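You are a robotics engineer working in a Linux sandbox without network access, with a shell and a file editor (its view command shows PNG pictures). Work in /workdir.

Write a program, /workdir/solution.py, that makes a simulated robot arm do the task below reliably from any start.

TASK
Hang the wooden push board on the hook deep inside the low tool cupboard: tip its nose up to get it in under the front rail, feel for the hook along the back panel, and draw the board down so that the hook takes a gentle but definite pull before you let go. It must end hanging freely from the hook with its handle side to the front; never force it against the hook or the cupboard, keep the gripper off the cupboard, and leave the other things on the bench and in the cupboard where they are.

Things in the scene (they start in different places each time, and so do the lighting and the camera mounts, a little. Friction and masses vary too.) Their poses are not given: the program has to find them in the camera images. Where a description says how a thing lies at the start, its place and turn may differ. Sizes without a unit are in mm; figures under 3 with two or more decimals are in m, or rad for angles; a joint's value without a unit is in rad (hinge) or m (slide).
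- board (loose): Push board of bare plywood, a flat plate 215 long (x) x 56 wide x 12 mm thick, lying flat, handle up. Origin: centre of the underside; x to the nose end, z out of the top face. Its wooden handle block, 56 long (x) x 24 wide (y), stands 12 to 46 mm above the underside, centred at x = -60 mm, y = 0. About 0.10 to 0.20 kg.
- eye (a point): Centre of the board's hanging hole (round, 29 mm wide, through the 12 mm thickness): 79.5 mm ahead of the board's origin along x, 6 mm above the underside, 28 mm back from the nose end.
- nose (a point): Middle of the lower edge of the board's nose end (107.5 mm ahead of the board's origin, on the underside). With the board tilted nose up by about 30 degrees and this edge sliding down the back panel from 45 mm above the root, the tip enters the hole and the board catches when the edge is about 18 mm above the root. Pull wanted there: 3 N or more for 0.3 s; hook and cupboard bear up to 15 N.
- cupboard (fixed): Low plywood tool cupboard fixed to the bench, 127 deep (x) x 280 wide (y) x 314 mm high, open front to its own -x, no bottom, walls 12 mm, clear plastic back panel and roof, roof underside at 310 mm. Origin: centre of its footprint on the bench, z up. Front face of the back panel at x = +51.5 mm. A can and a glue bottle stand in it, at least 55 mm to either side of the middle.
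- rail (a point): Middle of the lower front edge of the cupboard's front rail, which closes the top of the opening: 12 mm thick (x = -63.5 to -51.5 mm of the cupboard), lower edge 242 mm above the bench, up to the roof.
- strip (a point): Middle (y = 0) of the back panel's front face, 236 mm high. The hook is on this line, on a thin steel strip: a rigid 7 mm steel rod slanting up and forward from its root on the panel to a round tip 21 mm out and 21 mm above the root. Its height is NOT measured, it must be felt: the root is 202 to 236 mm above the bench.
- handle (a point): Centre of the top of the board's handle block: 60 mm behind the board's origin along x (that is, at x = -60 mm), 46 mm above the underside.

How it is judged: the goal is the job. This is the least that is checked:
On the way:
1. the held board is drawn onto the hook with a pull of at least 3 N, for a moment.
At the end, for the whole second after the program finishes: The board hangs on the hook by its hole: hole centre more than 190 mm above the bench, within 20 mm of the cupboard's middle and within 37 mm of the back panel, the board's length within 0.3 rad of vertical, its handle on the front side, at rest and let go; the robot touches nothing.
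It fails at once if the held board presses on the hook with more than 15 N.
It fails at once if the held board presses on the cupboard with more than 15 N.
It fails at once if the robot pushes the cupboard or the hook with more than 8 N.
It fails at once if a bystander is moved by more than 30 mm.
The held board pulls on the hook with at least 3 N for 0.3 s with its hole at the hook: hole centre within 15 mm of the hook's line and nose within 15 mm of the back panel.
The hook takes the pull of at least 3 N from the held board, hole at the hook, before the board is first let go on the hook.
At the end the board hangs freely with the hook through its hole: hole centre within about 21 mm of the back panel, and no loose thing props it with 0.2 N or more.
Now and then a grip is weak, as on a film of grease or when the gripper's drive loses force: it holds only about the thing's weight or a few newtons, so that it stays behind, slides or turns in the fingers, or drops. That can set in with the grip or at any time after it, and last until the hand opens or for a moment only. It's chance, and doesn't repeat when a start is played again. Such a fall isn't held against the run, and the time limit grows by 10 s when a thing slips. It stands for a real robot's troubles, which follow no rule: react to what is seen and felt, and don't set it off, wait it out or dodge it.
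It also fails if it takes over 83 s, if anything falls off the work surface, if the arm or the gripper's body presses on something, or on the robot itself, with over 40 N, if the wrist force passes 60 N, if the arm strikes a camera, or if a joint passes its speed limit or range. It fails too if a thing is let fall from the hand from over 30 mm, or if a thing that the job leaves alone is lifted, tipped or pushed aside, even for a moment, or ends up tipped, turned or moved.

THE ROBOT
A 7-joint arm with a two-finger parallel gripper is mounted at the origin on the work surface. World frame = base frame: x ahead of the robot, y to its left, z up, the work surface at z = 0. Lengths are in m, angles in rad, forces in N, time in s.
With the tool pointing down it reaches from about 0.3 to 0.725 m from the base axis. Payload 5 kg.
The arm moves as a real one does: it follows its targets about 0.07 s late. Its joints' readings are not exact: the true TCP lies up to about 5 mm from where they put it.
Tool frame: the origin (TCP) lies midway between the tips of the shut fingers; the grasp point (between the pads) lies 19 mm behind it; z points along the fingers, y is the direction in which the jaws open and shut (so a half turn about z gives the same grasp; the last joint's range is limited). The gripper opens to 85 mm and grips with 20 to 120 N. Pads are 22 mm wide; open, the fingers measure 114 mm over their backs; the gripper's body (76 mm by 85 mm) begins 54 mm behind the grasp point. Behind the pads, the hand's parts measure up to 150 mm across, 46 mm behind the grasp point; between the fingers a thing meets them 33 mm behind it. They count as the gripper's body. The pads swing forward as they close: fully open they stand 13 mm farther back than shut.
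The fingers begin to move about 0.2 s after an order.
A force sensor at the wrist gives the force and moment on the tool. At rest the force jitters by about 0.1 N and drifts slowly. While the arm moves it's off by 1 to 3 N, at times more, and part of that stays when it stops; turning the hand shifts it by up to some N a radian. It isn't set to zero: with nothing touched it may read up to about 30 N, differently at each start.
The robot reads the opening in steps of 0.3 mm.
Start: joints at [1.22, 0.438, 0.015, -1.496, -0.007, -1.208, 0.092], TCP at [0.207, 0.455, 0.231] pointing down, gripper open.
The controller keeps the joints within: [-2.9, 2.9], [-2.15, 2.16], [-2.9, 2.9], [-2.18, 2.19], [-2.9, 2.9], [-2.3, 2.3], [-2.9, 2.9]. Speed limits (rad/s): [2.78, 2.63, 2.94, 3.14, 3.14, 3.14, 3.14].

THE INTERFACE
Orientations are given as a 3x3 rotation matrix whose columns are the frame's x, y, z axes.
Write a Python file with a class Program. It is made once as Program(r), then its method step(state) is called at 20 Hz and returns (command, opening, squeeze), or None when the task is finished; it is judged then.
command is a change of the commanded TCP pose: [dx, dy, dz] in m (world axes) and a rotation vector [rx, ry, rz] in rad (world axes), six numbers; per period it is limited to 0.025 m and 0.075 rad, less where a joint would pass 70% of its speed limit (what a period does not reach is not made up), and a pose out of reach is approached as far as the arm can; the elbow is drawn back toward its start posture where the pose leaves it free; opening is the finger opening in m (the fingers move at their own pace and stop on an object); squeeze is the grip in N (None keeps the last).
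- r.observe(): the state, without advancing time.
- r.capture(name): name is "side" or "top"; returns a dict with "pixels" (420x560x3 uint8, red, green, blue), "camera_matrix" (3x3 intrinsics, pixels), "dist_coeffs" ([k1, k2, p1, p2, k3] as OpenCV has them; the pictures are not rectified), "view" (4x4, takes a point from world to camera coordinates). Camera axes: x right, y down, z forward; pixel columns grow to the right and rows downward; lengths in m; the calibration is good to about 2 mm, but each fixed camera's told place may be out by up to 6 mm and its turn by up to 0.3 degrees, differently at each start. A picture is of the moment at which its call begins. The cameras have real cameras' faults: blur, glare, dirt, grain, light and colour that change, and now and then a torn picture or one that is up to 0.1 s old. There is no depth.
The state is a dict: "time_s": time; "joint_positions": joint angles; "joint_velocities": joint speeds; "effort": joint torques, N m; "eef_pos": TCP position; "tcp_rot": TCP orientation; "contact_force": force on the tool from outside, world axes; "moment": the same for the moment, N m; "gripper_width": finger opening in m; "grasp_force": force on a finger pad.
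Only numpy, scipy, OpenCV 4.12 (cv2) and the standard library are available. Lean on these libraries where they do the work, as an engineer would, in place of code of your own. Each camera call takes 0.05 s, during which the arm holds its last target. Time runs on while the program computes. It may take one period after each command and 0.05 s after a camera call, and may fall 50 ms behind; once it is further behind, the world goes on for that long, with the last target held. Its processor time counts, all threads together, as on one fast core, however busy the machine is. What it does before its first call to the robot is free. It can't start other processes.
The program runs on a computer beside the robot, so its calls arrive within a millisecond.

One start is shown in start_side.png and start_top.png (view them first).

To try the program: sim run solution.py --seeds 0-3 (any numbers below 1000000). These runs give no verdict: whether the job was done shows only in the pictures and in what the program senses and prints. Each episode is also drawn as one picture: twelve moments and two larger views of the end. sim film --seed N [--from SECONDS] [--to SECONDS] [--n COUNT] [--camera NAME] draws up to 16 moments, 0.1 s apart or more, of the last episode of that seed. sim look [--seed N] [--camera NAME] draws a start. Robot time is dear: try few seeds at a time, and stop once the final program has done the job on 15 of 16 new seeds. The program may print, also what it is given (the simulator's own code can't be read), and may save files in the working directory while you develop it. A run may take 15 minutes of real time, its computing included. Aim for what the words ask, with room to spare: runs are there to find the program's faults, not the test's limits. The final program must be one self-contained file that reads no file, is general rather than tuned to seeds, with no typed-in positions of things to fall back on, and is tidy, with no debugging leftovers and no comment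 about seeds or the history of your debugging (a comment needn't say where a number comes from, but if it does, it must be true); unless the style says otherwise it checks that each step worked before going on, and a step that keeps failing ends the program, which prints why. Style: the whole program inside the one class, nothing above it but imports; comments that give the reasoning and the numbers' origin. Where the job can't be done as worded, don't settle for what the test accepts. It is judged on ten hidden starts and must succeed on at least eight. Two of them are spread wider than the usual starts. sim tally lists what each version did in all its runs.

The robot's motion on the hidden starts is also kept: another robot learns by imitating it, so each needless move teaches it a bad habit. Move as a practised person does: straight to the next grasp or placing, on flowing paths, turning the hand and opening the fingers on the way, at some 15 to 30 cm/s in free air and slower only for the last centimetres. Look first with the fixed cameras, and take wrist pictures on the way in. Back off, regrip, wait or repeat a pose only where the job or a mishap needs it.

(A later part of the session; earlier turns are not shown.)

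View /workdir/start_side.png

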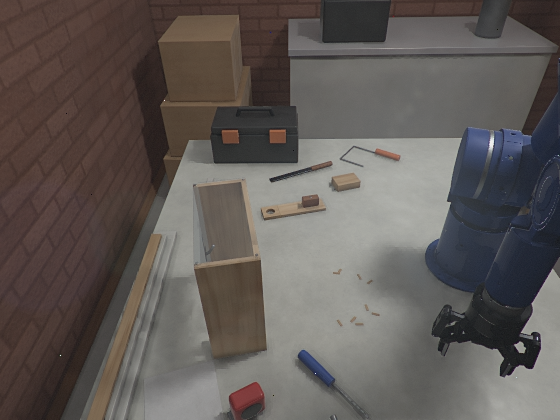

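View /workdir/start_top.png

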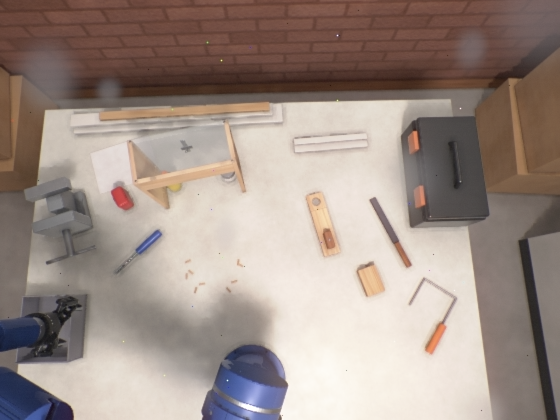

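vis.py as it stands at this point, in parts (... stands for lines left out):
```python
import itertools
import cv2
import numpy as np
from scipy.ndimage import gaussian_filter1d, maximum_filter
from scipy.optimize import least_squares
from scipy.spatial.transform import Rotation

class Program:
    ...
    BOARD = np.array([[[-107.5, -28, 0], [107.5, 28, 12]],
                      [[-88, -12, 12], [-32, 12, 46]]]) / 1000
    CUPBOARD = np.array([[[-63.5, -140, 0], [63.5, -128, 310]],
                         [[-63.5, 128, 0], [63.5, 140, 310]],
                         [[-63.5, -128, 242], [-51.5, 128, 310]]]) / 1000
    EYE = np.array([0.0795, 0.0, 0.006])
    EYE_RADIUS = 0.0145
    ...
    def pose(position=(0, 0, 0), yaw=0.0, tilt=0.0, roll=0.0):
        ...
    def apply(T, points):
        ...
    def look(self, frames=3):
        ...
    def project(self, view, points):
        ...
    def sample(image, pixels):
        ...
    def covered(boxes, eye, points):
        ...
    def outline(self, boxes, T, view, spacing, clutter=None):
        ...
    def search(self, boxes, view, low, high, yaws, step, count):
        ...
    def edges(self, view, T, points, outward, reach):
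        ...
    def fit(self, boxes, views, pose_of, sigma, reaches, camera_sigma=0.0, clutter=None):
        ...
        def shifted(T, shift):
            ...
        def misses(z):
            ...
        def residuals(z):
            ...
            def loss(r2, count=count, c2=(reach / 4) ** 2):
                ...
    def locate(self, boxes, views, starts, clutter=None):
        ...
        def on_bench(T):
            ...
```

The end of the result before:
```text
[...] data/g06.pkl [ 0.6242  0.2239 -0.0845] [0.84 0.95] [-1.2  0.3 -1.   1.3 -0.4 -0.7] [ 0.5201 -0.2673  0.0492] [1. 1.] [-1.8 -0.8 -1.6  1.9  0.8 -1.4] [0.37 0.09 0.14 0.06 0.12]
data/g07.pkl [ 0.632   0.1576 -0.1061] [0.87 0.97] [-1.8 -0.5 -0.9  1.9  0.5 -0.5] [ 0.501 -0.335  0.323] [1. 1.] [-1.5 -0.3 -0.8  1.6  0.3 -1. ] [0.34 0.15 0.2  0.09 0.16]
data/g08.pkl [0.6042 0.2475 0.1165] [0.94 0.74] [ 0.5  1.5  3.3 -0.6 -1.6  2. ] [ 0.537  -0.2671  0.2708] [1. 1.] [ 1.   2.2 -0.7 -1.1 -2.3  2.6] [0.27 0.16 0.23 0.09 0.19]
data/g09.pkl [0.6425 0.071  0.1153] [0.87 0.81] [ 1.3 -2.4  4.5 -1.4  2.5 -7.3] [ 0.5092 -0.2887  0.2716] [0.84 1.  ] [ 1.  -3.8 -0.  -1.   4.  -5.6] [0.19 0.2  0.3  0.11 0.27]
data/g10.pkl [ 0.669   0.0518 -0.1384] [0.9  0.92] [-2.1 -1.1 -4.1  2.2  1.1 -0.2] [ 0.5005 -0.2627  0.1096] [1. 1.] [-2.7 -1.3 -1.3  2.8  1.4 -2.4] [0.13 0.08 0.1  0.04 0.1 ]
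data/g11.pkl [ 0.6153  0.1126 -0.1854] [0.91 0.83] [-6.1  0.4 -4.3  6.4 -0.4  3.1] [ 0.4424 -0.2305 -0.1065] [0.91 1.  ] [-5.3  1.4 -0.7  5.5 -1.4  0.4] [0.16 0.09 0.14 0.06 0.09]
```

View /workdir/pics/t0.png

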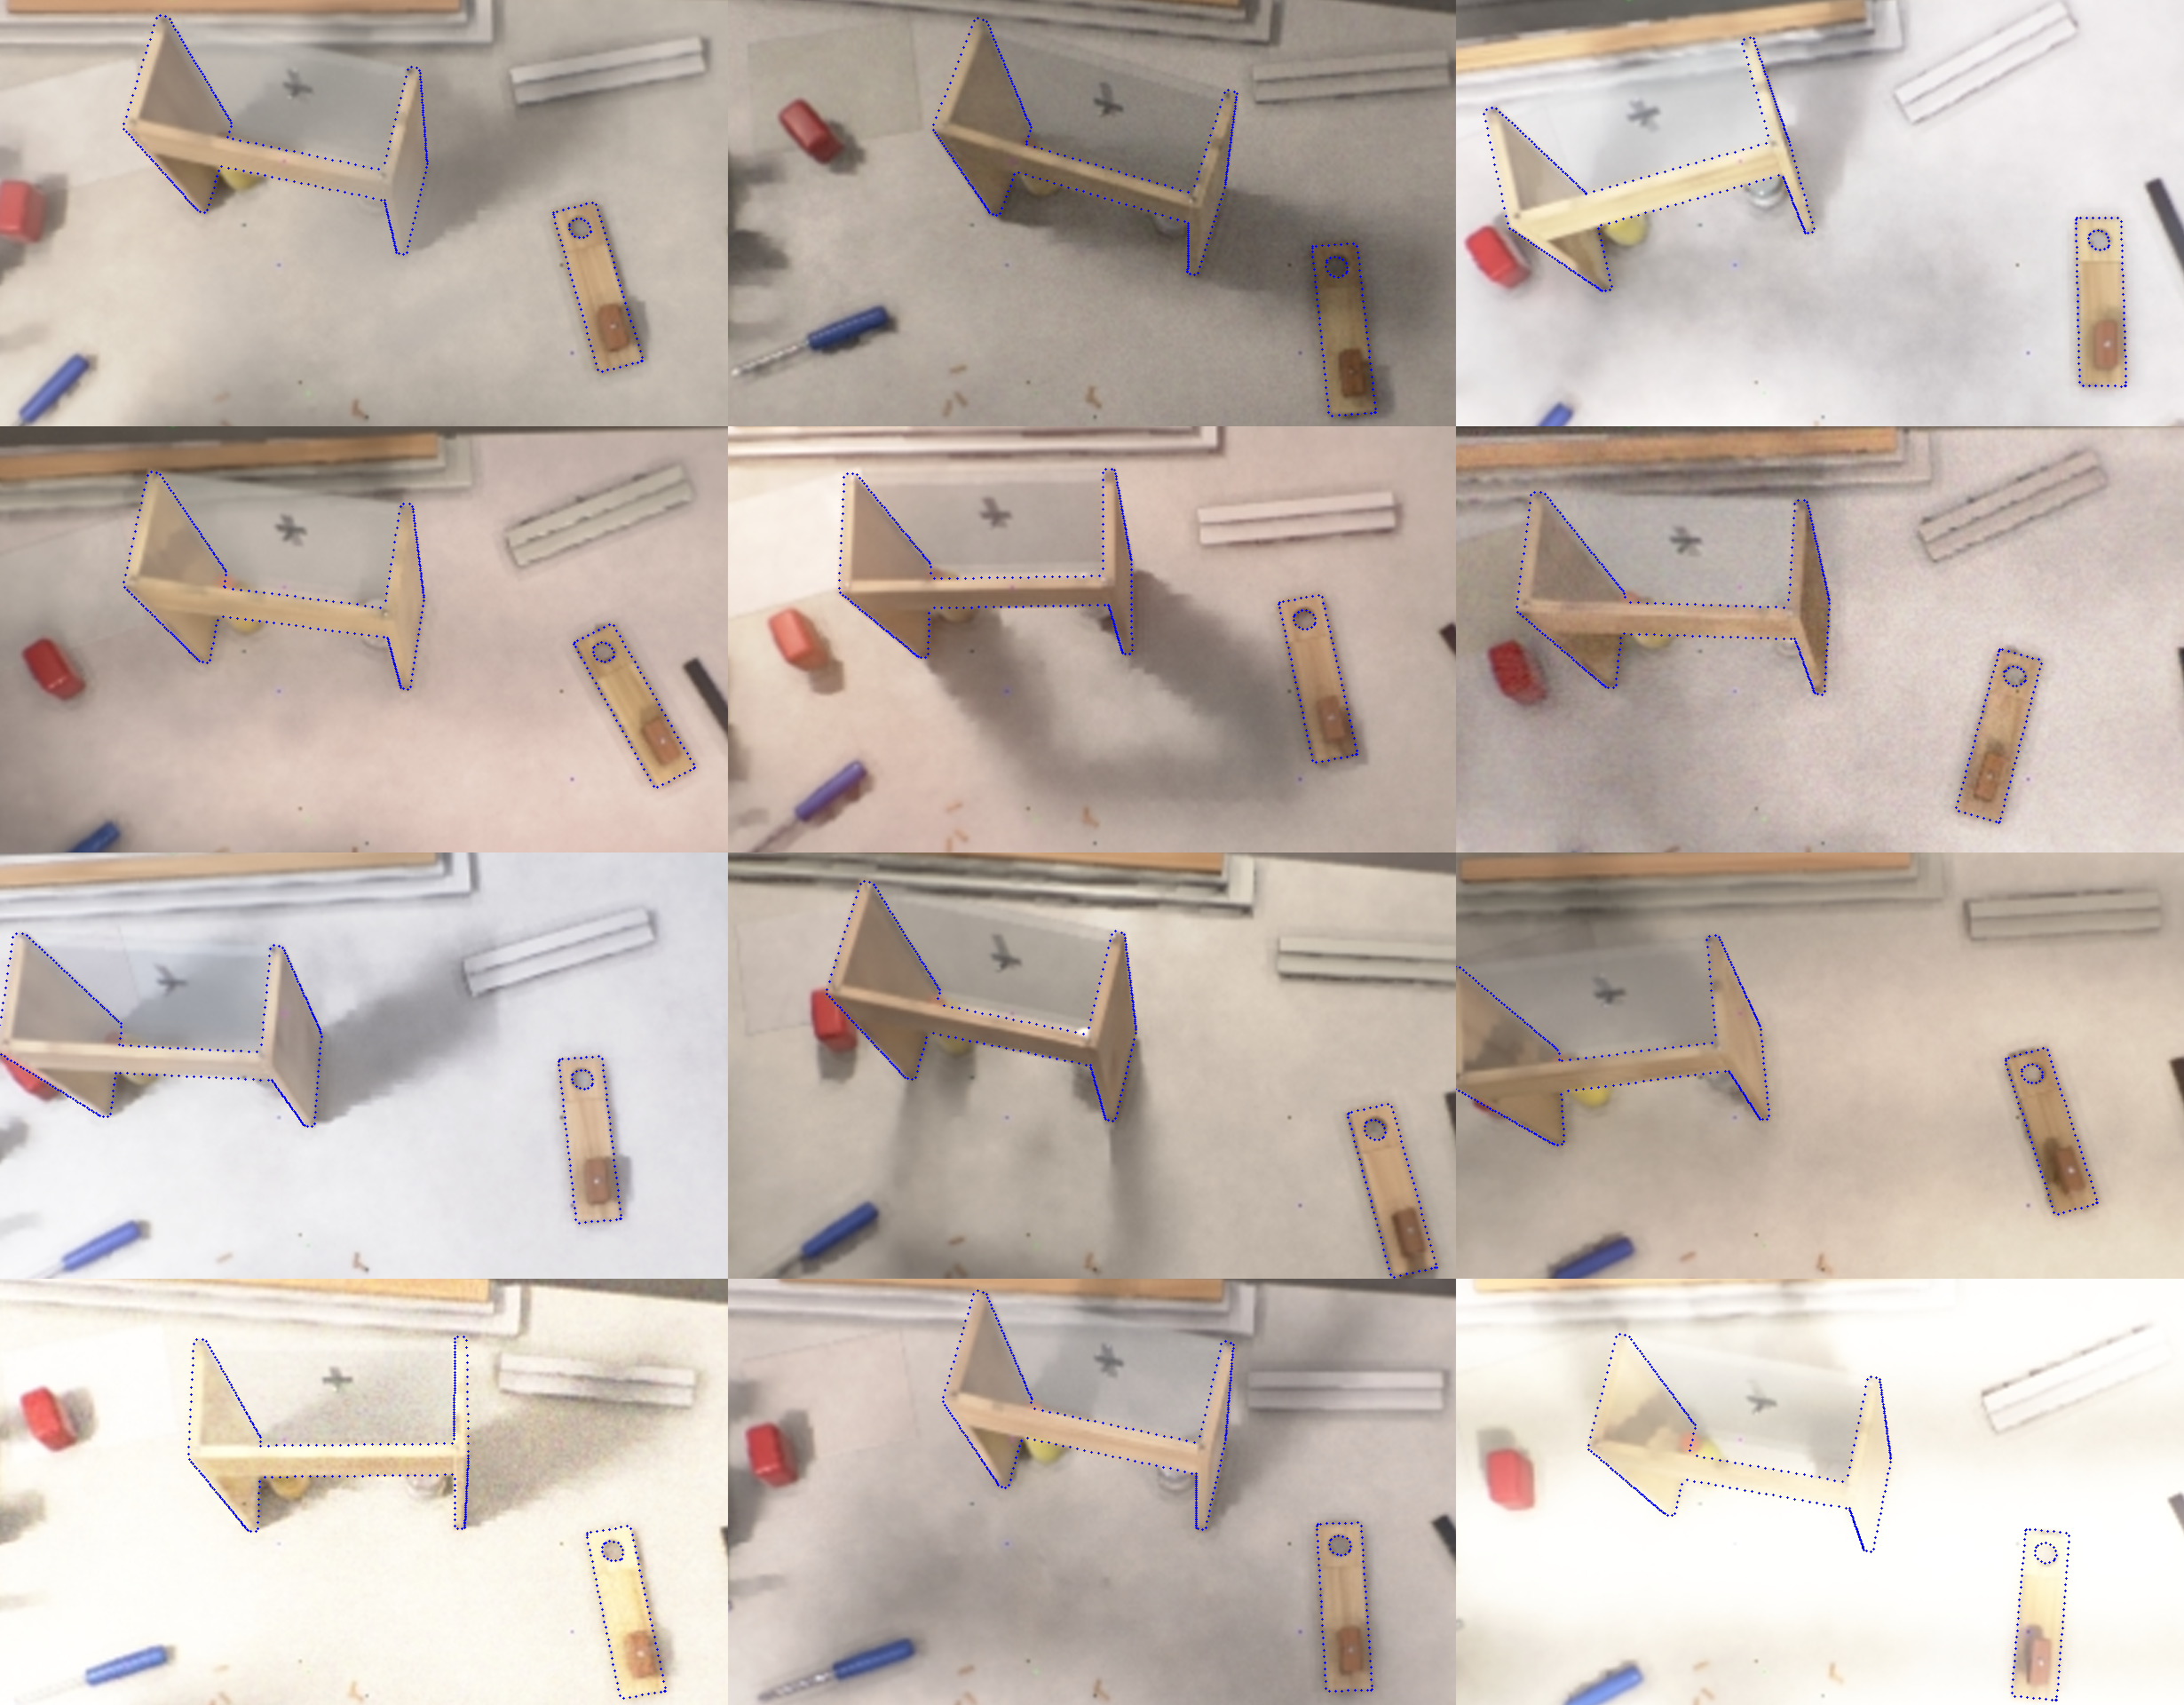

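```bash
cd /workdir; cp vis.py e1.py; sed -i 's/^import itertools/import itertools, pickle\nfrom scipy.interpolate import BSpline/' e1.py; cat >> e1.py <<'E'

    def __init__(self, r):
        self.r = r; self.opening = 0.085; self.squeeze = 120; self.log = []; self.tag = ''; self.shots={}
        self.script = self.job()

    def step(self, state):
        self.state = state
        self.tcp = np.eye(4); self.tcp[:3, :3] = state["tcp_rot"]; self.tcp[:3, 3] = state["eef_pos"]
        self.force = np.array(state["contact_force"])
        if not self.log: self.target = self.tcp.copy()
        goal = next(self.script, None)
        self.log.append((self.tag, state, self.target.copy()))
        if goal is None:
            pickle.dump((self.log, self.shots, self.C), open('data/e1.pkl', 'wb'))
            return None
        cmd = np.r_[goal[:3, 3] - self.target[:3, 3], Rotation.from_matrix(goal[:3, :3] @ self.target[:3, :3].T).as_rotvec()]
        self.target = goal.copy()
        return cmd, self.opening, self.squeeze

    def wait(self, t):
        for _ in range(round(t / 0.05)): yield self.target

    def glide(self, poses, speed=0.28):
        poses = [self.target] + list(poses)
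        R0 = Rotation.from_matrix(self.target[:3, :3])
        ctrl = np.array([np.r_[T[:3, 3], (Rotation.from_matrix(T[:3, :3]) * R0.inv()).as_rotvec()] for T in poses])
        k = min(2, len(ctrl) - 1)
        path = BSpline(np.r_[[0] * k, np.linspace(0, 1, len(ctrl) - k + 1), [1] * k], ctrl, k)(np.linspace(0, 1, 200))
        d = np.diff(path, axis=0)
        s = np.r_[0, np.cumsum(np.hypot(np.linalg.norm(d[:, :3], axis=1), 0.2 * np.linalg.norm(d[:, 3:], axis=1)))]
        at, v = 0, 0
        while at < s[-1]:
            v = min(speed, v + 0.04, np.sqrt(2 * 0.35 * (s[-1] - at)) + 0.003)
            at = min(s[-1], at + v * 0.05)
            x = [np.interp(at, s, c) for c in path.T]
            T = np.eye(4); T[:3, 3] = x[:3]; T[:3, :3] = (Rotation.from_rotvec(x[3:]) * R0).as_matrix()
            yield T

    def snap(self, k):
        self.shots[k] = ({n: [self.r.capture(n) for _ in range(3)] for n in ('top', 'side')}, self.tcp.copy())

    def creep(self, d, v, dist, thr):
        f0 = self.force.copy()
        for i in range(int(dist / v / 0.05)):
            if i == 6: f0 = self.force.copy()
            if i > 6 and -(self.force - f0) @ d > thr or np.linalg.norm(self.force - f0) > 6: return True
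            T = self.target.copy(); T[:3, 3] += d * v * 0.05
            yield T

    def job(self):
        self.snap('start')
        vs = self.look()
        C, sc, shc = self.locate(self.CUPBOARD, vs, self.search(self.CUPBOARD, vs[0], (0.45, -0.15), (0.85, 0.45), np.arange(-.7, .8, .08), 0.01, 3))
        B, sb, shb = self.locate(self.BOARD, vs, self.search(self.BOARD, vs[0], (0.25, -0.55), (0.75, 0.1), np.arange(-1.2, 1.2, .12), 0.01, 3), (self.CUPBOARD, C))
        self.C = C
        G = self.pose([-0.066, 0, 0.023], 0, -0.3, np.pi)
        N = self.pose([-0.1075, 0, 0])
        at = lambda x, y, z, t: C @ self.pose([x, y, z], 0, np.radians(t)) @ N @ G
        g = B @ G
        self.tag = 'reach'; self.opening = 0.06
        yield from self.glide([g @ self.pose([0, 0, -0.14]), g])
        self.tag = 'grip'; self.opening = 0.0
        yield from self.wait(1.0)
        self.tag = 'carry'
        up = self.pose([0, 0, 0.09]) @ g
        yb = (np.linalg.inv(C) @ B)[1, 3]
        yield from self.glide([up, at(-0.11, yb / 2 - 0.08, 0.16, 10), at(-0.10, 0, 0.18, 20)])
        self.tag = 'w'; yield from self.wait(0.5); self.snap('front')
        self.tag = 'in'
        yield from self.glide([at(-0.045, 0, 0.2, 36), at(0.03, 0, 0.282, 36)], 0.12)
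        self.tag = 'w'; yield from self.wait(0.5); self.snap('in')
        self.tag = 'panel'
        yield from self.creep(C[:3, 0], 0.008, 0.035, 2.5)
        self.tag = 'w'; yield from self.wait(0.6); self.snap('panel')
        self.tag = 'off'
        yield from self.glide([self.pose(-0.002 * C[:3, 0]) @ self.target])
        self.tag = 'down'
        yield from self.creep(-C[:3, 2], 0.008, 0.07, 3)
        self.tag = 'w'; yield from self.wait(1); self.snap('hook')
        nose = np.linalg.inv(C) @ self.target @ np.linalg.inv(N @ G)
        print(nose[:3, 3])
        x, y, z = nose[:3, 3]
        self.tag = 'turn'
        for t in np.linspace(36, 75, 60):
            dz = 0.002 + 0.0085 * (t - 36) / 39
            f = self.force.copy()
            yield at(x, y, z + dz * min(1, (t - 35) / 3), t)
        self.tag = 'w'; yield from self.wait(0.5); self.snap('turned')
        self.tag = 'open'; self.opening = 0.045
        yield from self.wait(0.8)
        self.tag = 'out'
        yield from self.glide([self.target @ self.pose([0, 0, -0.08])])
        yield from self.wait(0.5); self.snap('end')
E
sim run e1.py --seeds 0-0
cat > pl.py <<'E'
import pickle,sys,numpy as np
np.set_printoptions(precision=2,suppress=True,linewidth=220,floatmode='fixed',sign=' ')
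log,shots,C=pickle.load(open(sys.argv[1],'rb'))[:3]
ev=int(sys.argv[2]); tags=sys.argv[3:]
Ci=np.linalg.inv(C);f0=log[0][1]['contact_force'];m0=log[0][1]['moment']
for i,(tag,s,T) in enumerate(log):
    if i%ev or (tags and tag not in tags): continue
    print('%5.2f %-6s'%(s['time_s'],tag),((Ci[:3,:3]@s['eef_pos']+Ci[:3,3])*1000).round(1),'e',(Ci[:3,:3]@(T[:3,3]-s['eef_pos'])*1000).round(1),'F',Ci[:3,:3]@(s['contact_force']-f0),'M',Ci[:3,:3]@(s['moment']-m0),'w %.1f g %.0f'%(s['gripper_width']*1000,s['grasp_force']),s['joint_positions'][[1,3,5]])
E
python3 pl.py data/e1.pkl 3
```

```text
seed 0: ran (28.72 s, 0.28 s of it while the program computed)
  peaks (forces smoothed over 0.04 s; joint_speed as a share of its limit): {'wrist_N': 10.34, 'joint_speed': 0.28}
  printed:
    [5.36000000e-02 7.21734813e-16 2.43600000e-01]
seed 0 drawn, picture: /workdir/pics/film_13_0.png
1 run
 0.00 reach  [-510.10  256.30  230.80] e [ 0.00  0.00  0.00] F [ 0.00  0.00  0.00] M [ 0.00  0.00  0.00] w 85.3 g 0 [ 0.44 -1.50 -1.21]
 0.92 reach  [-509.90  254.80  230.00] e [ 6.20 -8.20 -0.40] F [-0.33  0.99 -0.28] M [ 0.08  0.02  0.00] w 85.3 g 0 [ 0.44 -1.50 -1.21]
 1.07 reach  [-500.30  236.10  225.90] e [ 12.70 -13.80   0.90] F [-1.24  1.94 -0.25] M [ 0.07  0.04 -0.00] w 73.1 g 0 [ 0.42 -1.54 -1.20]
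 1.22 reach  [-476.60  203.10  223.90] e [ 11.60 -14.60  -1.20] F [ 0.91  0.71 -0.94] M [ 0.02 -0.02 -0.00] w 60.1 g 0 [ 0.39 -1.60 -1.18]
 1.37 reach  [-453.00  168.40  220.70] e [ 10.40 -13.90  -2.20] F [-0.49  1.77 -0.84] M [ 0.04 -0.02 -0.00] w 60.1 g 0 [ 0.36 -1.65 -1.17]
 1.52 reach  [-430.90  134.80  216.20] e [ 10.70 -14.10  -2.30] F [ 0.26  1.16 -0.26] M [ 0.04 -0.03 -0.01] w 60.1 g 0 [ 0.34 -1.70 -1.16]
 1.67 reach  [-408.70  100.90  211.60] e [ 10.80 -14.20  -2.50] F [ 0.69 -0.34  0.05] M [ 0.05 -0.04 -0.01] w 60.1 g 0 [ 0.33 -1.74 -1.15]
 1.82 reach  [-386.40   67.00  206.80] e [ 10.80 -14.40  -2.80] F [-0.22  0.37 -1.16] M [ 0.05 -0.06 -0.01] w 60.1 g 0 [ 0.33 -1.76 -1.15]
 1.97 reach  [-364.00   33.80  203.70] e [ 10.50 -15.10  -5.10] F [ 1.16 -0.50 -0.31] M [ 0.05 -0.07 -0.02] w 60.1 g 0 [ 0.33 -1.78 -1.14]
 2.12 reach  [-341.50    0.40  200.00] e [  9.90 -15.80  -7.10] F [-0.47 -0.34  0.86] M [ 0.04 -0.08 -0.01] w 60.1 g 0 [ 0.34 -1.79 -1.14]
 2.27 reach  [-320.70  -34.60  193.10] e [ 11.10 -14.80  -6.40] F [ 0.06  0.69  0.63] M [ 0.06 -0.11 -0.01] w 60.1 g 0 [ 0.36 -1.79 -1.14]
 2.42 reach  [-302.20  -70.10  185.10] e [ 14.30 -13.40  -5.00] F [ 0.31  0.21 -0.22] M [ 0.06 -0.12 -0.02] w 60.1 g 0 [ 0.39 -1.78 -1.13]
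 2.57 reach  [-280.70 -102.20  178.40] e [ 14.30 -15.30  -5.30] F [ 0.42 -0.28  0.34] M [ 0.06 -0.14 -0.03] w 60.1 g 0 [ 0.43 -1.76 -1.13]
 2.72 reach  [-258.60 -135.30  170.90] e [ 13.60 -16.40  -5.50] F [ 0.37  1.68 -1.41] M [ 0.07 -0.14 -0.03] w 60.1 g 0 [ 0.47 -1.72 -1.13]
 2.87 reach  [-235.60 -170.10  163.00] e [ 11.50 -15.60  -6.00] F [ 0.60 -0.70  0.07] M [ 0.06 -0.15 -0.02] w 60.1 g 0 [ 0.52 -1.68 -1.13]
 3.02 reach  [-213.50 -207.30  155.10] e [ 10.20 -12.50  -7.40] F [ 0.03 -2.35  1.15] M [ 0.04 -0.17 -0.02] w 60.1 g 0 [ 0.57 -1.63 -1.14]
 3.17 reach  [-193.20 -241.70  145.60] e [ 10.10 -12.20  -8.30] F [-0.09 -0.24 -0.92] M [ 0.07 -0.18 -0.03] w 60.1 g 0 [ 0.62 -1.58 -1.15]
 3.32 reach  [-173.20 -275.40  134.60] e [  9.80 -12.50  -9.20] F [ 1.66 -1.53 -0.26] M [ 0.07 -0.18 -0.02] w 60.1 g 0 [ 0.68 -1.51 -1.16]
 3.47 reach  [-154.00 -309.40  122.20] e [  9.30 -12.10 -10.60] F [ 0.33 -0.18 -0.14] M [ 0.07 -0.19 -0.02] w 60.1 g 0 [ 0.74 -1.43 -1.18]
 3.62 reach  [-135.80 -343.10  107.10] e [  8.30 -11.70 -12.50] F [ 0.16 -0.64 -1.24] M [ 0.05 -0.22 -0.02] w 60.1 g 0 [ 0.81 -1.36 -1.20]
 3.77 reach  [-120.00 -375.10   88.30] e [  5.60  -8.40 -13.40] F [ 1.15 -1.13  0.24] M [ 0.03 -0.25 -0.01] w 60.1 g 0 [ 0.88 -1.28 -1.21]
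 3.92 reach  [-111.40 -399.80   67.30] e [  3.60  -3.70 -12.60] F [ 1.29 -0.50 -1.29] M [ 0.03 -0.27 -0.01] w 60.1 g 0 [ 0.94 -1.22 -1.22]
 4.07 reach  [-110.90 -413.60   47.50] e [  3.60  -0.30 -11.10] F [ 0.79 -1.23  0.65] M [ 0.02 -0.27 -0.03] w 60.1 g 0 [ 0.98 -1.20 -1.21]
 4.22 reach  [-107.50 -417.00   31.00] e [-1.80 -0.20 -6.30] F [ 1.37 -0.84 -0.17] M [ 0.07 -0.29 -0.03] w 60.1 g 0 [ 1.00 -1.20 -1.18]
 4.37 grip   [-109.10 -416.90   24.30] e [-0.70 -0.50 -1.30] F [-0.04 -0.33 -0.76] M [ 0.05 -0.24 -0.03] w 60.1 g 0 [ 1.01 -1.21 -1.17]
 4.52 grip   [-110.00 -416.60   22.40] e [ 0.20 -0.90  0.60] F [ 0.60 -0.35 -0.48] M [ 0.06 -0.27 -0.04] w 54.0 g 0 [ 1.01 -1.21 -1.16]
 4.67 grip   [-110.90 -416.80   20.90] e [ 1.10 -0.70  2.10] F [ 0.48 -0.71 -0.61] M [-0.01 -0.30 -0.02] w 31.9 g 0 [ 1.01 -1.22 -1.16]
 4.82 grip   [-110.70 -417.00   21.80] e [ 0.80 -0.40  1.20] F [ 0.27 -0.19 -2.76] M [ 0.08 -0.27 -0.04] w 21.9 g 117 [ 1.00 -1.22 -1.16]
 4.97 grip   [-110.30 -416.90   22.80] e [ 0.40 -0.50  0.20] F [ 0.47 -0.20 -2.12] M [ 0.07 -0.27 -0.04] w 21.9 g 117 [ 1.00 -1.22 -1.16]
 5.12 grip   [-110.00 -417.00   23.30] e [ 0.20 -0.40 -0.30] F [ 0.32 -0.37 -2.13] M [ 0.06 -0.27 -0.04] w 21.9 g 117 [ 1.00 -1.23 -1.16]
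 5.27 carry  [-109.90 -417.10   23.40] e [ 0.00 -0.40 -0.40] F [ 0.62 -0.67 -1.97] M [ 0.07 -0.26 -0.04] w 21.9 g 117 [ 0.99 -1.23 -1.16]
 5.42 carry  [-108.00 -417.10   25.80] e [-2.30 -0.00  9.20] F [ 1.30 -0.24 -4.11] M [ 0.07 -0.40 -0.02] w 21.9 g 117 [ 0.99 -1.23 -1.16]
 5.57 carry  [-111.30 -416.00   47.10] e [-4.10  3.10 16.90] F [ 0.41 -1.27 -2.22] M [ 0.05 -0.30 -0.03] w 21.9 g 117 [ 0.95 -1.24 -1.20]
 5.72 carry  [-120.20 -407.30   81.20] e [-12.90   8.90  16.00] F [ 2.07 -1.91 -0.92] M [ 0.02 -0.31 -0.01] w 21.9 g 117 [ 0.87 -1.28 -1.23]
 5.87 carry  [-145.90 -387.80  111.40] e [-12.80  10.40   6.90] F [ 0.57 -1.65 -0.85] M [ 0.00 -0.13 -0.02] w 21.9 g 117 [ 0.78 -1.37 -1.22]
 6.02 carry  [-174.00 -365.60  127.80] e [-13.10  11.60   2.30] F [ 0.54 -0.33 -0.91] M [-0.05 -0.14  0.00] w 21.9 g 117 [ 0.69 -1.48 -1.18]
 6.17 carry  [-203.30 -341.10  135.80] e [-11.70  13.10   0.90] F [ 0.07 -1.50 -1.04] M [-0.09 -0.09  0.02] w 21.9 g 117 [ 0.61 -1.60 -1.13]
 6.32 carry  [-228.60 -312.00  141.00] e [-7.40 17.50  0.00] F [-0.71 -2.24 -0.93] M [-0.13  0.01  0.04] w 21.9 g 117 [ 0.53 -1.71 -1.08]
 6.47 carry  [-245.60 -275.60  144.70] e [-5.20 18.80 -1.00] F [-0.34 -1.62 -1.87] M [-0.13  0.06  0.07] w 21.9 g 117 [ 0.47 -1.80 -1.03]
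 6.62 carry  [-257.20 -236.00  146.80] e [-3.60 19.00 -1.60] F [ 0.20 -0.43 -1.80] M [-0.12  0.12  0.08] w 21.9 g 117 [ 0.42 -1.86 -0.98]
 6.77 carry  [-264.80 -196.30  148.00] e [-2.40 20.10 -2.20] F [ 0.71 -1.13 -2.33] M [-0.13  0.18  0.11] w 21.9 g 117 [ 0.38 -1.91 -0.94]
 6.92 carry  [-269.40 -157.70  148.70] e [-1.60 22.80 -3.10] F [-0.62 -1.08 -0.86] M [-0.16  0.25  0.11] w 21.9 g 117 [ 0.36 -1.94 -0.91]
 7.07 carry  [-272.10 -114.80  148.20] e [-0.50 21.30 -3.10] F [ 0.22 -0.81 -1.25] M [-0.12  0.31  0.13] w 21.9 g 117 [ 0.35 -1.94 -0.88]
 7.22 carry  [-275.50  -75.70  147.90] e [ 2.70 18.20 -3.70] F [-0.10  0.40 -1.98] M [-0.10  0.37  0.15] w 21.9 g 117 [ 0.35 -1.94 -0.85]
 7.37 carry  [-275.10  -44.20  148.20] e [ 2.90 14.30 -4.90] F [ 1.17  0.09 -1.37] M [-0.11  0.36  0.17] w 21.9 g 117 [ 0.36 -1.93 -0.84]
 7.52 carry  [-273.90  -21.50  147.00] e [ 2.50 10.80 -4.40] F [ 0.92 -0.14 -1.85] M [-0.10  0.40  0.17] w 21.9 g 117 [ 0.38 -1.91 -0.83]
 7.67 carry  [-272.30   -6.50  146.00] e [ 1.40  6.00 -3.70] F [ 0.30 -0.10 -2.21] M [-0.11  0.41  0.18] w 21.9 g 117 [ 0.39 -1.89 -0.82]
 7.82 w      [-271.40   -0.60  143.90] e [ 0.50  0.60 -1.60] F [ 0.89  0.01 -1.88] M [-0.11  0.41  0.17] w 21.9 g 117 [ 0.40 -1.89 -0.82]
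 7.97 w      [-271.30   -0.80  143.10] e [ 0.40  0.80 -0.90] F [ 0.86 -0.70 -1.69] M [-0.15  0.41  0.17] w 21.9 g 117 [ 0.40 -1.89 -0.82]
 8.12 w      [-271.10   -0.80  143.00] e [ 0.20  0.80 -0.80] F [ 0.82 -0.51 -1.56] M [-0.13  0.41  0.17] w 21.9 g 117 [ 0.40 -1.89 -0.82]
 8.57 in     [-270.80    0.90  142.80] e [ 1.40 -0.90 -1.10] F [-0.02 -1.11 -1.91] M [-0.17  0.53  0.17] w 21.9 g 117 [ 0.40 -1.89 -0.82]
 8.72 in     [-259.10    7.00  142.60] e [ 2.30 -7.00 -4.30] F [ 1.40 -0.18 -0.43] M [-0.10  0.44  0.20] w 21.9 g 117 [ 0.41 -1.89 -0.78]
 8.87 in     [-246.20    7.00  138.90] e [ 4.40 -7.00 -2.60] F [ 0.00 -0.77 -2.56] M [-0.18  0.60  0.22] w 21.9 g 117 [ 0.42 -1.90 -0.72]
 9.02 in     [-231.10    6.60  138.00] e [ 4.80 -6.60 -1.30] F [ 0.42 -0.82 -1.41] M [-0.18  0.67  0.24] w 21.9 g 117 [ 0.43 -1.91 -0.66]
 9.17 in     [-216.00    5.20  139.20] e [ 5.70 -5.20  0.40] F [ 1.08 -0.44 -1.72] M [-0.15  0.73  0.27] w 21.9 g 117 [ 0.44 -1.91 -0.62]
 9.32 in     [-203.50   -1.00  141.00] e [ 9.20  1.00  4.00] F [ 0.33 -1.07 -2.33] M [-0.20  0.85  0.26] w 21.9 g 117 [ 0.45 -1.91 -0.60]
 9.47 in     [-187.20    0.70  148.60] e [ 8.40 -0.70  4.10] F [ 1.25 -1.29 -1.46] M [-0.18  0.82  0.29] w 21.9 g 117 [ 0.46 -1.89 -0.59]
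 9.62 in     [-170.10    5.00  158.80] e [ 6.10 -5.00  3.50] F [ 1.74 -0.33 -1.16] M [-0.19  0.91  0.30] w 21.9 g 117 [ 0.46 -1.86 -0.59]
 9.77 in     [-154.60    1.20  169.50] e [ 4.60 -1.20  3.70] F [ 0.27 -0.21 -1.47] M [-0.17  0.94  0.32] w 21.9 g 117 [ 0.46 -1.83 -0.61]
 9.92 in     [-139.90   -4.20  181.00] e [ 3.20  4.20  4.30] F [ 0.75 -0.78 -1.83] M [-0.22  0.90  0.30] w 21.9 g 117 [ 0.46 -1.78 -0.65]
10.07 in     [-128.80   -1.50  191.10] e [ 2.20  1.50  4.60] F [ 1.12 -0.04 -1.82] M [-0.17  0.90  0.32] w 21.9 g 117 [ 0.46 -1.74 -0.68]
10.22 w      [-122.60   -0.10  197.00] e [-1.30  0.10  1.60] F [ 0.87 -0.67 -1.26] M [-0.18  0.88  0.32] w 21.9 g 117 [ 0.46 -1.72 -0.71]
10.37 w      [-122.30   -0.10  198.90] e [-1.60  0.10 -0.30] F [ 0.68 -1.05 -1.55] M [-0.19  0.94  0.31] w 21.9 g 117 [ 0.46 -1.72 -0.71]
10.52 w      [-121.80   -0.10  200.40] e [-2.10  0.10 -1.80] F [ 0.71 -0.50 -1.48] M [-0.18  0.94  0.32] w 21.9 g 117 [ 0.46 -1.72 -0.71]
10.67 panel  [-122.00    1.10  200.50] e [-1.80 -1.10 -1.90] F [ 1.42 -0.50 -0.87] M [-0.16  0.90  0.32] w 21.9 g 117 [ 0.45 -1.72 -0.71]
11.12 panel  [-123.60    0.80  199.20] e [ 0.90 -0.80 -0.60] F [ 0.61 -0.62 -1.45] M [-0.18  0.93  0.32] w 21.9 g 117 [ 0.45 -1.72 -0.71]
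11.27 panel  [-123.80    0.40  198.80] e [ 2.30 -0.40 -0.20] F [ 0.52 -0.62 -1.52] M [-0.18  0.94  0.32] w 21.9 g 117 [ 0.45 -1.72 -0.71]
11.42 panel  [-122.70   -0.30  198.80] e [ 2.50  0.30 -0.20] F [ 0.57 -1.26 -2.18] M [-0.19  0.96  0.31] w 21.9 g 117 [ 0.45 -1.72 -0.71]
11.57 panel  [-120.00    0.10  200.70] e [ 0.90 -0.10 -2.10] F [ 0.46 -0.29 -1.64] M [-0.17  0.96  0.32] w 21.9 g 117 [ 0.45 -1.71 -0.71]
11.72 panel  [-118.00    0.60  201.40] e [ 0.10 -0.60 -2.70] F [ 0.82 -0.81 -1.29] M [-0.18  0.93  0.31] w 21.9 g 117 [ 0.46 -1.71 -0.71]
11.87 panel  [-117.30    0.30  199.70] e [ 0.60 -0.30 -1.10] F [ 0.49 -0.84 -1.67] M [-0.18  0.94  0.32] w 21.9 g 117 [ 0.46 -1.71 -0.71]
12.02 panel  [-116.10    0.30  199.00] e [ 0.60 -0.30 -0.40] F [ 0.77 -0.76 -2.04] M [-0.18  0.95  0.32] w 21.9 g 117 [ 0.46 -1.70 -0.71]
12.17 panel  [-114.60    0.20  199.20] e [ 0.40 -0.20 -0.60] F [ 0.78 -0.67 -1.75] M [-0.18  0.93  0.31] w 21.9 g 117 [ 0.46 -1.70 -0.72]
12.32 panel  [-113.50    0.30  199.20] e [ 0.40 -0.30 -0.60] F [ 0.64 -0.36 -1.59] M [-0.17  0.94  0.32] w 21.9 g 117 [ 0.47 -1.70 -0.72]
12.47 panel  [-112.30    0.40  199.10] e [ 0.50 -0.40 -0.50] F [ 0.48 -0.26 -1.41] M [-0.18  0.93  0.32] w 21.9 g 117 [ 0.47 -1.69 -0.72]
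12.62 panel  [-111.00    0.30  199.20] e [ 0.30 -0.30 -0.60] F [ 0.72 -0.42 -1.24] M [-0.18  0.94  0.32] w 21.9 g 117 [ 0.47 -1.69 -0.72]
12.77 panel  [-109.80    0.30  199.20] e [ 0.40 -0.30 -0.50] F [ 0.71 -0.48 -1.36] M [-0.17  0.93  0.32] w 21.9 g 117 [ 0.47 -1.69 -0.72]
12.92 panel  [-108.70    0.40  199.10] e [ 0.40 -0.40 -0.50] F [ 0.77 -0.81 -1.57] M [-0.18  0.93  0.31] w 21.9 g 117 [ 0.47 -1.69 -0.72]
13.07 panel  [-107.50    0.40  199.10] e [ 0.40 -0.40 -0.50] F [ 1.11 -0.45 -1.38] M [-0.18  0.93  0.31] w 21.9 g 117 [ 0.47 -1.68 -0.72]
13.22 panel  [-106.20    0.30  199.20] e [ 0.30 -0.30 -0.60] F [ 0.70 -0.75 -1.29] M [-0.19  0.93  0.31] w 21.9 g 117 [ 0.47 -1.68 -0.72]
13.37 panel  [-105.00    0.30  199.20] e [ 0.30 -0.30 -0.50] F [ 0.48 -0.69 -1.43] M [-0.19  0.94  0.31] w 21.9 g 117 [ 0.48 -1.68 -0.72]
13.52 panel  [-103.90    0.40  199.10] e [ 0.40 -0.40 -0.50] F [ 0.23 -0.29 -1.30] M [-0.18  0.95  0.32] w 21.9 g 117 [ 0.48 -1.67 -0.73]
13.67 panel  [-102.70    0.40  199.10] e [ 0.40 -0.40 -0.50] F [ 0.78 -0.68 -1.58] M [-0.18  0.93  0.32] w 21.9 g 117 [ 0.48 -1.67 -0.73]
13.82 panel  [-101.40    0.30  199.20] e [ 0.30 -0.30 -0.60] F [ 0.80 -0.92 -1.46] M [-0.19  0.93  0.31] w 21.9 g 117 [ 0.48 -1.67 -0.73]
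13.97 panel  [-100.20    0.30  199.20] e [ 0.30 -0.30 -0.60] F [ 0.17 -0.64 -1.10] M [-0.18  0.94  0.32] w 21.9 g 117 [ 0.48 -1.66 -0.73]
14.12 panel  [-99.20   0.20 199.10] e [ 0.50 -0.20 -0.50] F [-1.56 -0.61 -1.79] M [-0.19  1.28  0.36] w 21.9 g 117 [ 0.48 -1.66 -0.73]
14.27 w      [-98.80   0.10 198.60] e [ 0.50 -0.10  0.10] F [-5.74 -1.03 -1.98] M [-0.21  1.69  0.37] w 21.9 g 117 [ 0.49 -1.66 -0.73]
14.42 w      [-98.80   0.20 198.50] e [ 0.50 -0.20  0.10] F [-5.01 -0.86 -1.50] M [-0.22  1.55  0.30] w 21.9 g 117 [ 0.49 -1.66 -0.73]
14.57 w      [-98.80   0.30 198.40] e [ 0.50 -0.30  0.20] F [-4.61 -1.42 -1.19] M [-0.26  1.46  0.25] w 21.9 g 117 [ 0.49 -1.66 -0.73]
14.72 w      [-98.70   0.20 198.40] e [ 0.50 -0.20  0.20] F [-7.02 -1.84 -2.35] M [-0.30  1.92  0.22] w 21.9 g 117 [ 0.49 -1.66 -0.73]
15.17 down   [-98.70   0.30 198.40] e [-1.60 -0.30 -0.20] F [-6.98 -2.00 -2.21] M [-0.33  1.87  0.14] w 21.9 g 117 [ 0.49 -1.66 -0.73]
15.32 down   [-98.70   0.30 198.40] e [-1.60 -0.30 -1.40] F [-6.86 -1.49 -2.21] M [-0.26  1.88  0.27] w 21.9 g 117 [ 0.49 -1.66 -0.73]
15.47 down   [-98.80  -0.20 198.20] e [-1.50  0.20 -2.40] F [-3.18 -0.47 -0.78] M [-0.15  1.15  0.44] w 21.9 g 117 [ 0.49 -1.66 -0.73]
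15.62 down   [-99.00  -0.20 197.00] e [-1.30  0.20 -2.40] F [-0.71 -0.51 -0.71] M [-0.16  1.04  0.38] w 21.9 g 117 [ 0.49 -1.67 -0.73]
15.77 down   [-99.30  -0.50 195.20] e [-1.00  0.50 -1.80] F [ 0.59 -0.75 -1.23] M [-0.20  0.95  0.33] w 21.9 g 117 [ 0.49 -1.67 -0.72]
15.92 down   [-99.90   0.40 193.20] e [-0.40 -0.40 -1.00] F [ 0.82 -0.34 -1.72] M [-0.18  0.94  0.33] w 21.9 g 117 [ 0.49 -1.67 -0.71]
16.07 down   [-100.40    1.20  191.80] e [ 0.10 -1.20 -0.80] F [ 0.95 -0.66 -1.47] M [-0.18  0.94  0.32] w 21.9 g 117 [ 0.49 -1.68 -0.71]
16.22 down   [-100.50    1.50  190.60] e [ 0.20 -1.50 -0.80] F [ 0.75 -0.67 -1.36] M [-0.18  0.93  0.32] w 21.9 g 117 [ 0.49 -1.68 -0.71]
16.37 down   [-100.60    1.70  189.40] e [ 0.30 -1.70 -0.70] F [ 0.60 -0.99 -1.24] M [-0.18  0.94  0.31] w 21.9 g 117 [ 0.49 -1.68 -0.70]
16.52 down   [-100.70    1.80  188.10] e [ 0.40 -1.80 -0.70] F [ 0.72 -0.36 -1.28] M [-0.18  0.93  0.31] w 21.9 g 117 [ 0.50 -1.68 -0.70]
16.67 down   [-100.40    0.90  187.10] e [ 0.10 -0.90 -0.90] F [ 0.65 -0.43 -1.33] M [-0.18  0.94  0.32] w 21.9 g 117 [ 0.50 -1.68 -0.70]
16.82 down   [-100.00    0.10  186.10] e [-0.30 -0.10 -1.10] F [ 0.94 -0.55 -1.53] M [-0.19  0.93  0.31] w 21.9 g 117 [ 0.50 -1.68 -0.69]
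16.97 down   [-100.10    0.30  184.90] e [-0.20 -0.30 -1.10] F [ 0.68 -1.01 -1.48] M [-0.19  0.93  0.31] w 21.9 g 117 [ 0.50 -1.69 -0.69]
17.12 down   [-100.20    0.50  183.60] e [-0.10 -0.50 -1.00] F [ 0.86 -0.49 -1.04] M [-0.18  0.93  0.31] w 21.9 g 117 [ 0.50 -1.69 -0.69]
17.27 down   [-100.20    0.70  182.40] e [-0.10 -0.70 -1.00] F [ 0.77 -0.74 -1.41] M [-0.19  0.93  0.31] w 21.9 g 117 [ 0.50 -1.69 -0.68]
17.42 down   [-100.00    0.10  181.30] e [-0.30 -0.10 -1.10] F [ 0.72 -0.93 -1.84] M [-0.20  0.94  0.31] w 21.9 g 117 [ 0.51 -1.69 -0.68]
17.57 down   [-99.90  -0.20 180.20] e [-0.40  0.20 -1.20] F [ 0.54 -0.53 -2.21] M [-0.20  0.94  0.31] w 21.9 g 117 [ 0.51 -1.69 -0.68]
17.72 down   [-100.00    0.10  178.90] e [-0.30 -0.10 -1.10] F [ 0.12 -0.34 -1.68] M [-0.18  0.94  0.32] w 21.9 g 117 [ 0.51 -1.69 -0.67]
17.87 down   [-100.10    0.30  177.70] e [-0.20 -0.30 -1.10] F [ 0.67 -0.43 -1.50] M [-0.18  0.94  0.33] w 21.9 g 117 [ 0.51 -1.70 -0.67]
18.02 down   [-100.10    0.50  176.40] e [-0.20 -0.50 -1.00] F [ 0.58 -0.54 -1.54] M [-0.18  0.93  0.31] w 21.9 g 117 [ 0.51 -1.70 -0.67]
18.17 down   [-100.10    0.50  175.30] e [-0.20 -0.50 -1.00] F [ 0.88 -0.36 -1.64] M [-0.17  0.94  0.32] w 21.9 g 117 [ 0.51 -1.70 -0.66]
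18.32 down   [-99.80  -0.30 174.30] e [-0.50  0.30 -1.20] F [ 0.92 -0.95 -1.41] M [-0.20  0.93  0.31] w 21.9 g 117 [ 0.52 -1.70 -0.66]
18.47 down   [-99.90  -0.10 173.00] e [-0.40  0.10 -1.20] F [ 0.94 -0.79 -1.49] M [-0.18  0.93  0.31] w 21.9 g 117 [ 0.52 -1.70 -0.66]
18.62 down   [-99.90   0.20 171.80] e [-0.30 -0.20 -1.10] F [ 0.59 -0.55 -1.31] M [-0.18  0.94  0.32] w 21.9 g 117 [ 0.52 -1.70 -0.65]
18.77 down   [-100.20    0.70  170.40] e [-0.00 -0.70 -0.90] F [ 0.57 -0.71 -1.48] M [-0.18  0.94  0.31] w 21.9 g 117 [ 0.52 -1.70 -0.65]
18.92 down   [-100.10    0.20  169.30] e [-0.20 -0.20 -1.10] F [ 1.10 -0.67 -1.45] M [-0.20  0.92  0.31] w 21.9 g 117 [ 0.52 -1.70 -0.65]
19.07 down   [-100.00   -0.00  168.10] e [-0.30  0.00 -1.10] F [ 0.73 -0.86 -1.50] M [-0.19  0.92  0.31] w 21.9 g 117 [ 0.53 -1.71 -0.65]
19.22 down   [-100.10    0.30  166.80] e [-0.10 -0.30 -1.00] F [ 0.64 -0.31 -1.17] M [-0.17  0.93  0.32] w 21.9 g 117 [ 0.53 -1.71 -0.64]
19.37 down   [-100.30    0.70  165.60] e [-0.00 -0.70 -0.90] F [ 0.48 -0.86 -1.81] M [-0.19  0.94  0.32] w 21.9 g 117 [ 0.53 -1.71 -0.64]
19.52 down   [-100.20    0.50  164.40] e [-0.10 -0.50 -1.00] F [ 0.88 -0.58 -1.18] M [-0.18  0.92  0.31] w 21.9 g 117 [ 0.53 -1.71 -0.64]
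19.67 down   [-100.00   -0.10  163.30] e [-0.30  0.10 -1.10] F [ 0.65 -0.25 -1.42] M [-0.18  0.93  0.31] w 21.9 g 117 [ 0.53 -1.71 -0.63]
19.82 down   [-100.10    0.30  162.10] e [-0.10 -0.30 -1.00] F [ 0.66 -0.82 -1.15] M [-0.19  0.93  0.31] w 21.9 g 117 [ 0.54 -1.71 -0.63]
19.97 w      [-99.90   0.80 161.00] e [-0.30 -0.80 -0.80] F [ 2.87 -1.32  0.72] M [-0.24  0.35  0.21] w 21.9 g 117 [ 0.54 -1.71 -0.63]
20.12 w      [-99.70   0.20 160.90] e [-0.50 -0.20 -0.60] F [ 1.56 -0.24 -0.52] M [-0.15  0.71  0.37] w 21.9 g 117 [ 0.54 -1.71 -0.63]
20.27 w      [-99.80   0.30 160.90] e [-0.40 -0.30 -0.60] F [ 3.55 -0.36  0.12] M [-0.18  0.35  0.33] w 21.9 g 117 [ 0.54 -1.71 -0.62]
20.42 w      [-99.90   0.30 160.90] e [-0.40 -0.30 -0.60] F [ 4.02 -0.90  0.46] M [-0.23  0.25  0.26] w 21.9 g 117 [ 0.54 -1.71 -0.62]
20.57 w      [-99.90   0.40 160.90] e [-0.40 -0.40 -0.70] F [ 4.88 -1.33  0.64] M [-0.26  0.11  0.18] w 21.9 g 117 [ 0.54 -1.71 -0.62]
20.72 w      [-100.00    0.50  160.90] e [-0.30 -0.50 -0.60] F [ 6.64 -0.69  1.34] M [-0.20 -0.24  0.29] w 21.9 g 117 [ 0.54 -1.71 -0.62]
20.87 w      [-100.00    0.30  161.00] e [-0.30 -0.30 -0.70] F [ 5.99 -0.60  1.48] M [-0.20 -0.17  0.30] w 21.9 g 117 [ 0.54 -1.71 -0.62]
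21.32 turn   [-100.00    0.30  161.00] e [ 0.70 -0.30 -1.30] F [ 4.26 -1.33  0.48] M [-0.28  0.17  0.23] w 21.9 g 117 [ 0.54 -1.71 -0.62]
21.47 turn   [-98.00   1.90 158.20] e [ 1.70 -1.90 -2.40] F [ 2.44 -0.95 -0.68] M [-0.20  0.58  0.42] w 21.9 g 117 [ 0.54 -1.74 -0.57]
21.62 turn   [-95.10   0.80 153.70] e [ 2.10 -0.80 -2.60] F [ 3.31 -0.45  0.90] M [-0.22  0.34  0.34] w 21.9 g 117 [ 0.56 -1.77 -0.51]
21.77 turn   [-91.70   1.10 149.10] e [ 2.00 -1.10 -2.60] F [ 3.61 -0.59  2.70] M [-0.28  0.15  0.22] w 21.9 g 118 [ 0.58 -1.79 -0.44]
21.92 turn   [-88.10   1.00 144.70] e [ 2.00 -1.00 -2.60] F [ 2.91 -0.54  3.36] M [-0.25  0.22  0.35] w 21.9 g 117 [ 0.61 -1.82 -0.37]
22.07 turn   [-84.30   1.00 140.40] e [ 1.90 -1.00 -2.70] F [ 3.53 -0.68  3.54] M [-0.24  0.18  0.39] w 21.9 g 117 [ 0.64 -1.84 -0.30]
22.22 turn   [-80.20   0.60 136.40] e [ 1.70 -0.60 -2.90] F [ 2.08 -1.26  0.93] M [-0.27  0.73  0.28] w 21.9 g 117 [ 0.68 -1.86 -0.23]
22.37 turn   [-76.10   0.60 132.30] e [ 1.70 -0.60 -2.90] F [ 2.50  0.18  1.50] M [-0.25  0.64  0.40] w 21.9 g 117 [ 0.72 -1.87 -0.17]
22.52 turn   [-71.90   0.60 128.40] e [ 1.70 -0.60 -2.90] F [ 3.10  0.11  1.84] M [-0.26  0.67  0.44] w 21.9 g 117 [ 0.76 -1.88 -0.10]
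22.67 turn   [-67.60   0.60 124.50] e [ 1.70 -0.60 -2.80] F [ 3.73 -0.64  1.68] M [-0.28  0.72  0.49] w 21.9 g 117 [ 0.81 -1.89 -0.04]
22.82 turn   [-63.10   0.90 120.80] e [ 1.70 -0.90 -2.70] F [ 4.12  0.28  1.87] M [-0.28  0.70  0.52] w 21.9 g 117 [ 0.86 -1.90  0.02]
22.97 turn   [-58.50   0.70 117.20] e [ 1.80 -0.70 -2.60] F [ 3.11 -0.83  1.72] M [-0.31  0.81  0.53] w 21.9 g 117 [ 0.91 -1.91  0.08]
23.12 turn   [-53.80   0.70 113.80] e [ 1.90 -0.70 -2.50] F [ 3.36 -0.20  2.55] M [-0.31  0.76  0.54] w 21.9 g 117 [ 0.96 -1.91  0.13]
23.27 turn   [-49.10   0.70 110.50] e [ 2.00 -0.70 -2.30] F [ 3.24 -0.70  2.24] M [-0.33  0.90  0.55] w 21.9 g 117 [ 1.00 -1.91  0.18]
23.42 turn   [-44.10   0.70 107.40] e [ 2.10 -0.70 -2.20] F [ 3.16 -0.11  2.45] M [-0.34  0.94  0.57] w 21.9 g 117 [ 1.04 -1.91  0.23]
23.57 turn   [-39.30   0.20 104.40] e [ 2.40 -0.20 -2.00] F [ 5.03  0.58  3.30] M [-0.36  0.76  0.81] w 21.9 g 117 [ 1.09 -1.91  0.27]
23.72 turn   [-34.80  -1.10 101.60] e [ 3.10  1.10 -1.70] F [ 6.74  2.46  6.15] M [-0.41  0.38  1.24] w 21.9 g 117 [ 1.12 -1.91  0.31]
23.87 turn   [-30.20  -2.70  98.90] e [ 3.80  2.70 -1.50] F [ 7.66  3.12  5.50] M [-0.46  0.56  1.40] w 21.9 g 117 [ 1.16 -1.91  0.36]
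24.02 turn   [-24.90  -3.10  96.50] e [ 4.00  3.10 -1.30] F [ 5.22  2.54  2.48] M [-0.46  1.15  1.18] w 21.9 g 117 [ 1.20 -1.91  0.40]
24.17 turn   [-19.40  -4.50  94.90] e [ 4.00  4.50 -1.80] F [ 2.21  1.04  0.02] M [-0.45  1.78  0.93] w 21.9 g 117 [ 1.23 -1.90  0.43]
24.32 w      [-14.50  -6.00  93.70] e [ 1.00  6.00 -1.20] F [ 1.57 -1.26 -0.56] M [-0.40  1.86  0.52] w 21.9 g 118 [ 1.26 -1.89  0.46]
24.47 w      [-14.70  -2.60  92.40] e [ 1.20  2.60  0.00] F [ 4.01 -3.66  3.38] M [-0.27  1.17  0.00] w 21.9 g 118 [ 1.25 -1.89  0.46]
24.62 w      [-14.50  -0.00  92.30] e [ 1.00  0.00  0.20] F [ 1.79 -1.11 -0.22] M [-0.36  1.83  0.39] w 21.9 g 118 [ 1.24 -1.88  0.46]
25.07 open   [-13.70   0.40  92.80] e [ 0.20 -0.40 -0.40] F [-0.44 -0.05 -0.96] M [-0.41  1.87  0.65] w 21.9 g 118 [ 1.23 -1.88  0.46]
25.22 open   [-13.40  -0.70  92.90] e [-0.10  0.70 -0.50] F [-0.21 -1.06 -0.73] M [-0.41  1.88  0.54] w 21.9 g 118 [ 1.22 -1.88  0.46]
25.37 open   [-13.20   0.60  92.90] e [-0.30 -0.60 -0.50] F [ 0.25 -0.52  0.81] M [-0.41  1.60  0.58] w 42.7 g 0 [ 1.22 -1.88  0.47]
25.52 open   [-13.20   0.30  93.30] e [-0.30 -0.30 -0.90] F [ 0.52 -0.58  0.74] M [-0.41  1.60  0.57] w 44.9 g 0 [ 1.21 -1.88  0.47]
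25.67 open   [-13.40   0.20  93.00] e [-0.10 -0.20 -0.50] F [ 0.45 -0.66  0.93] M [-0.41  1.59  0.58] w 44.9 g 0 [ 1.20 -1.88  0.47]
25.82 out    [-13.30   0.50  93.10] e [-0.20 -0.50 -0.60] F [ 0.30 -0.64  1.05] M [-0.41  1.58  0.58] w 44.9 g 0 [ 1.20 -1.88  0.47]
25.97 out    [-14.10   0.90  95.40] e [-9.50 -0.90  3.40] F [ 1.63 -0.66  1.16] M [-0.41  1.55  0.58] w 44.9 g 0 [ 1.19 -1.88  0.47]
26.12 out    [-34.00   1.00 102.80] e [-13.00  -1.00  10.70] F [ 1.32 -1.67  0.26] M [-0.43  1.64  0.55] w 44.9 g 0 [ 1.16 -1.92  0.47]
26.27 out    [-58.40   5.00 119.80] e [-7.90 -5.00  5.90] F [-0.27 -0.35  0.67] M [-0.43  1.60  0.58] w 44.9 g 0 [ 1.12 -1.98  0.46]
26.42 out    [-73.70   6.60 131.00] e [-4.50 -6.60  2.20] F [ 0.68 -0.91  1.08] M [-0.43  1.59  0.58] w 44.9 g 0 [ 1.10 -2.00  0.44]
26.57 out    [-81.10   3.70 135.60] e [-0.10 -3.70 -0.60] F [ 0.15 -0.95  0.87] M [-0.43  1.60  0.57] w 44.9 g 0 [ 1.10 -2.02  0.43]
26.72 out    [-81.40   2.70 136.00] e [ 0.10 -2.70 -1.00] F [ 0.34 -0.71  0.48] M [-0.43  1.61  0.58] w 44.9 g 0 [ 1.10 -2.02  0.43]
26.87 out    [-81.60   2.50 135.70] e [ 0.30 -2.50 -0.70] F [ 0.25 -0.89  0.52] M [-0.43  1.60  0.57] w 44.9 g 0 [ 1.10 -2.02  0.43]
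27.02 out    [-81.70   2.40 135.60] e [ 0.40 -2.40 -0.50] F [ 0.62 -0.85  0.77] M [-0.42  1.60  0.57] w 44.9 g 0 [ 1.10 -2.02  0.43]
```

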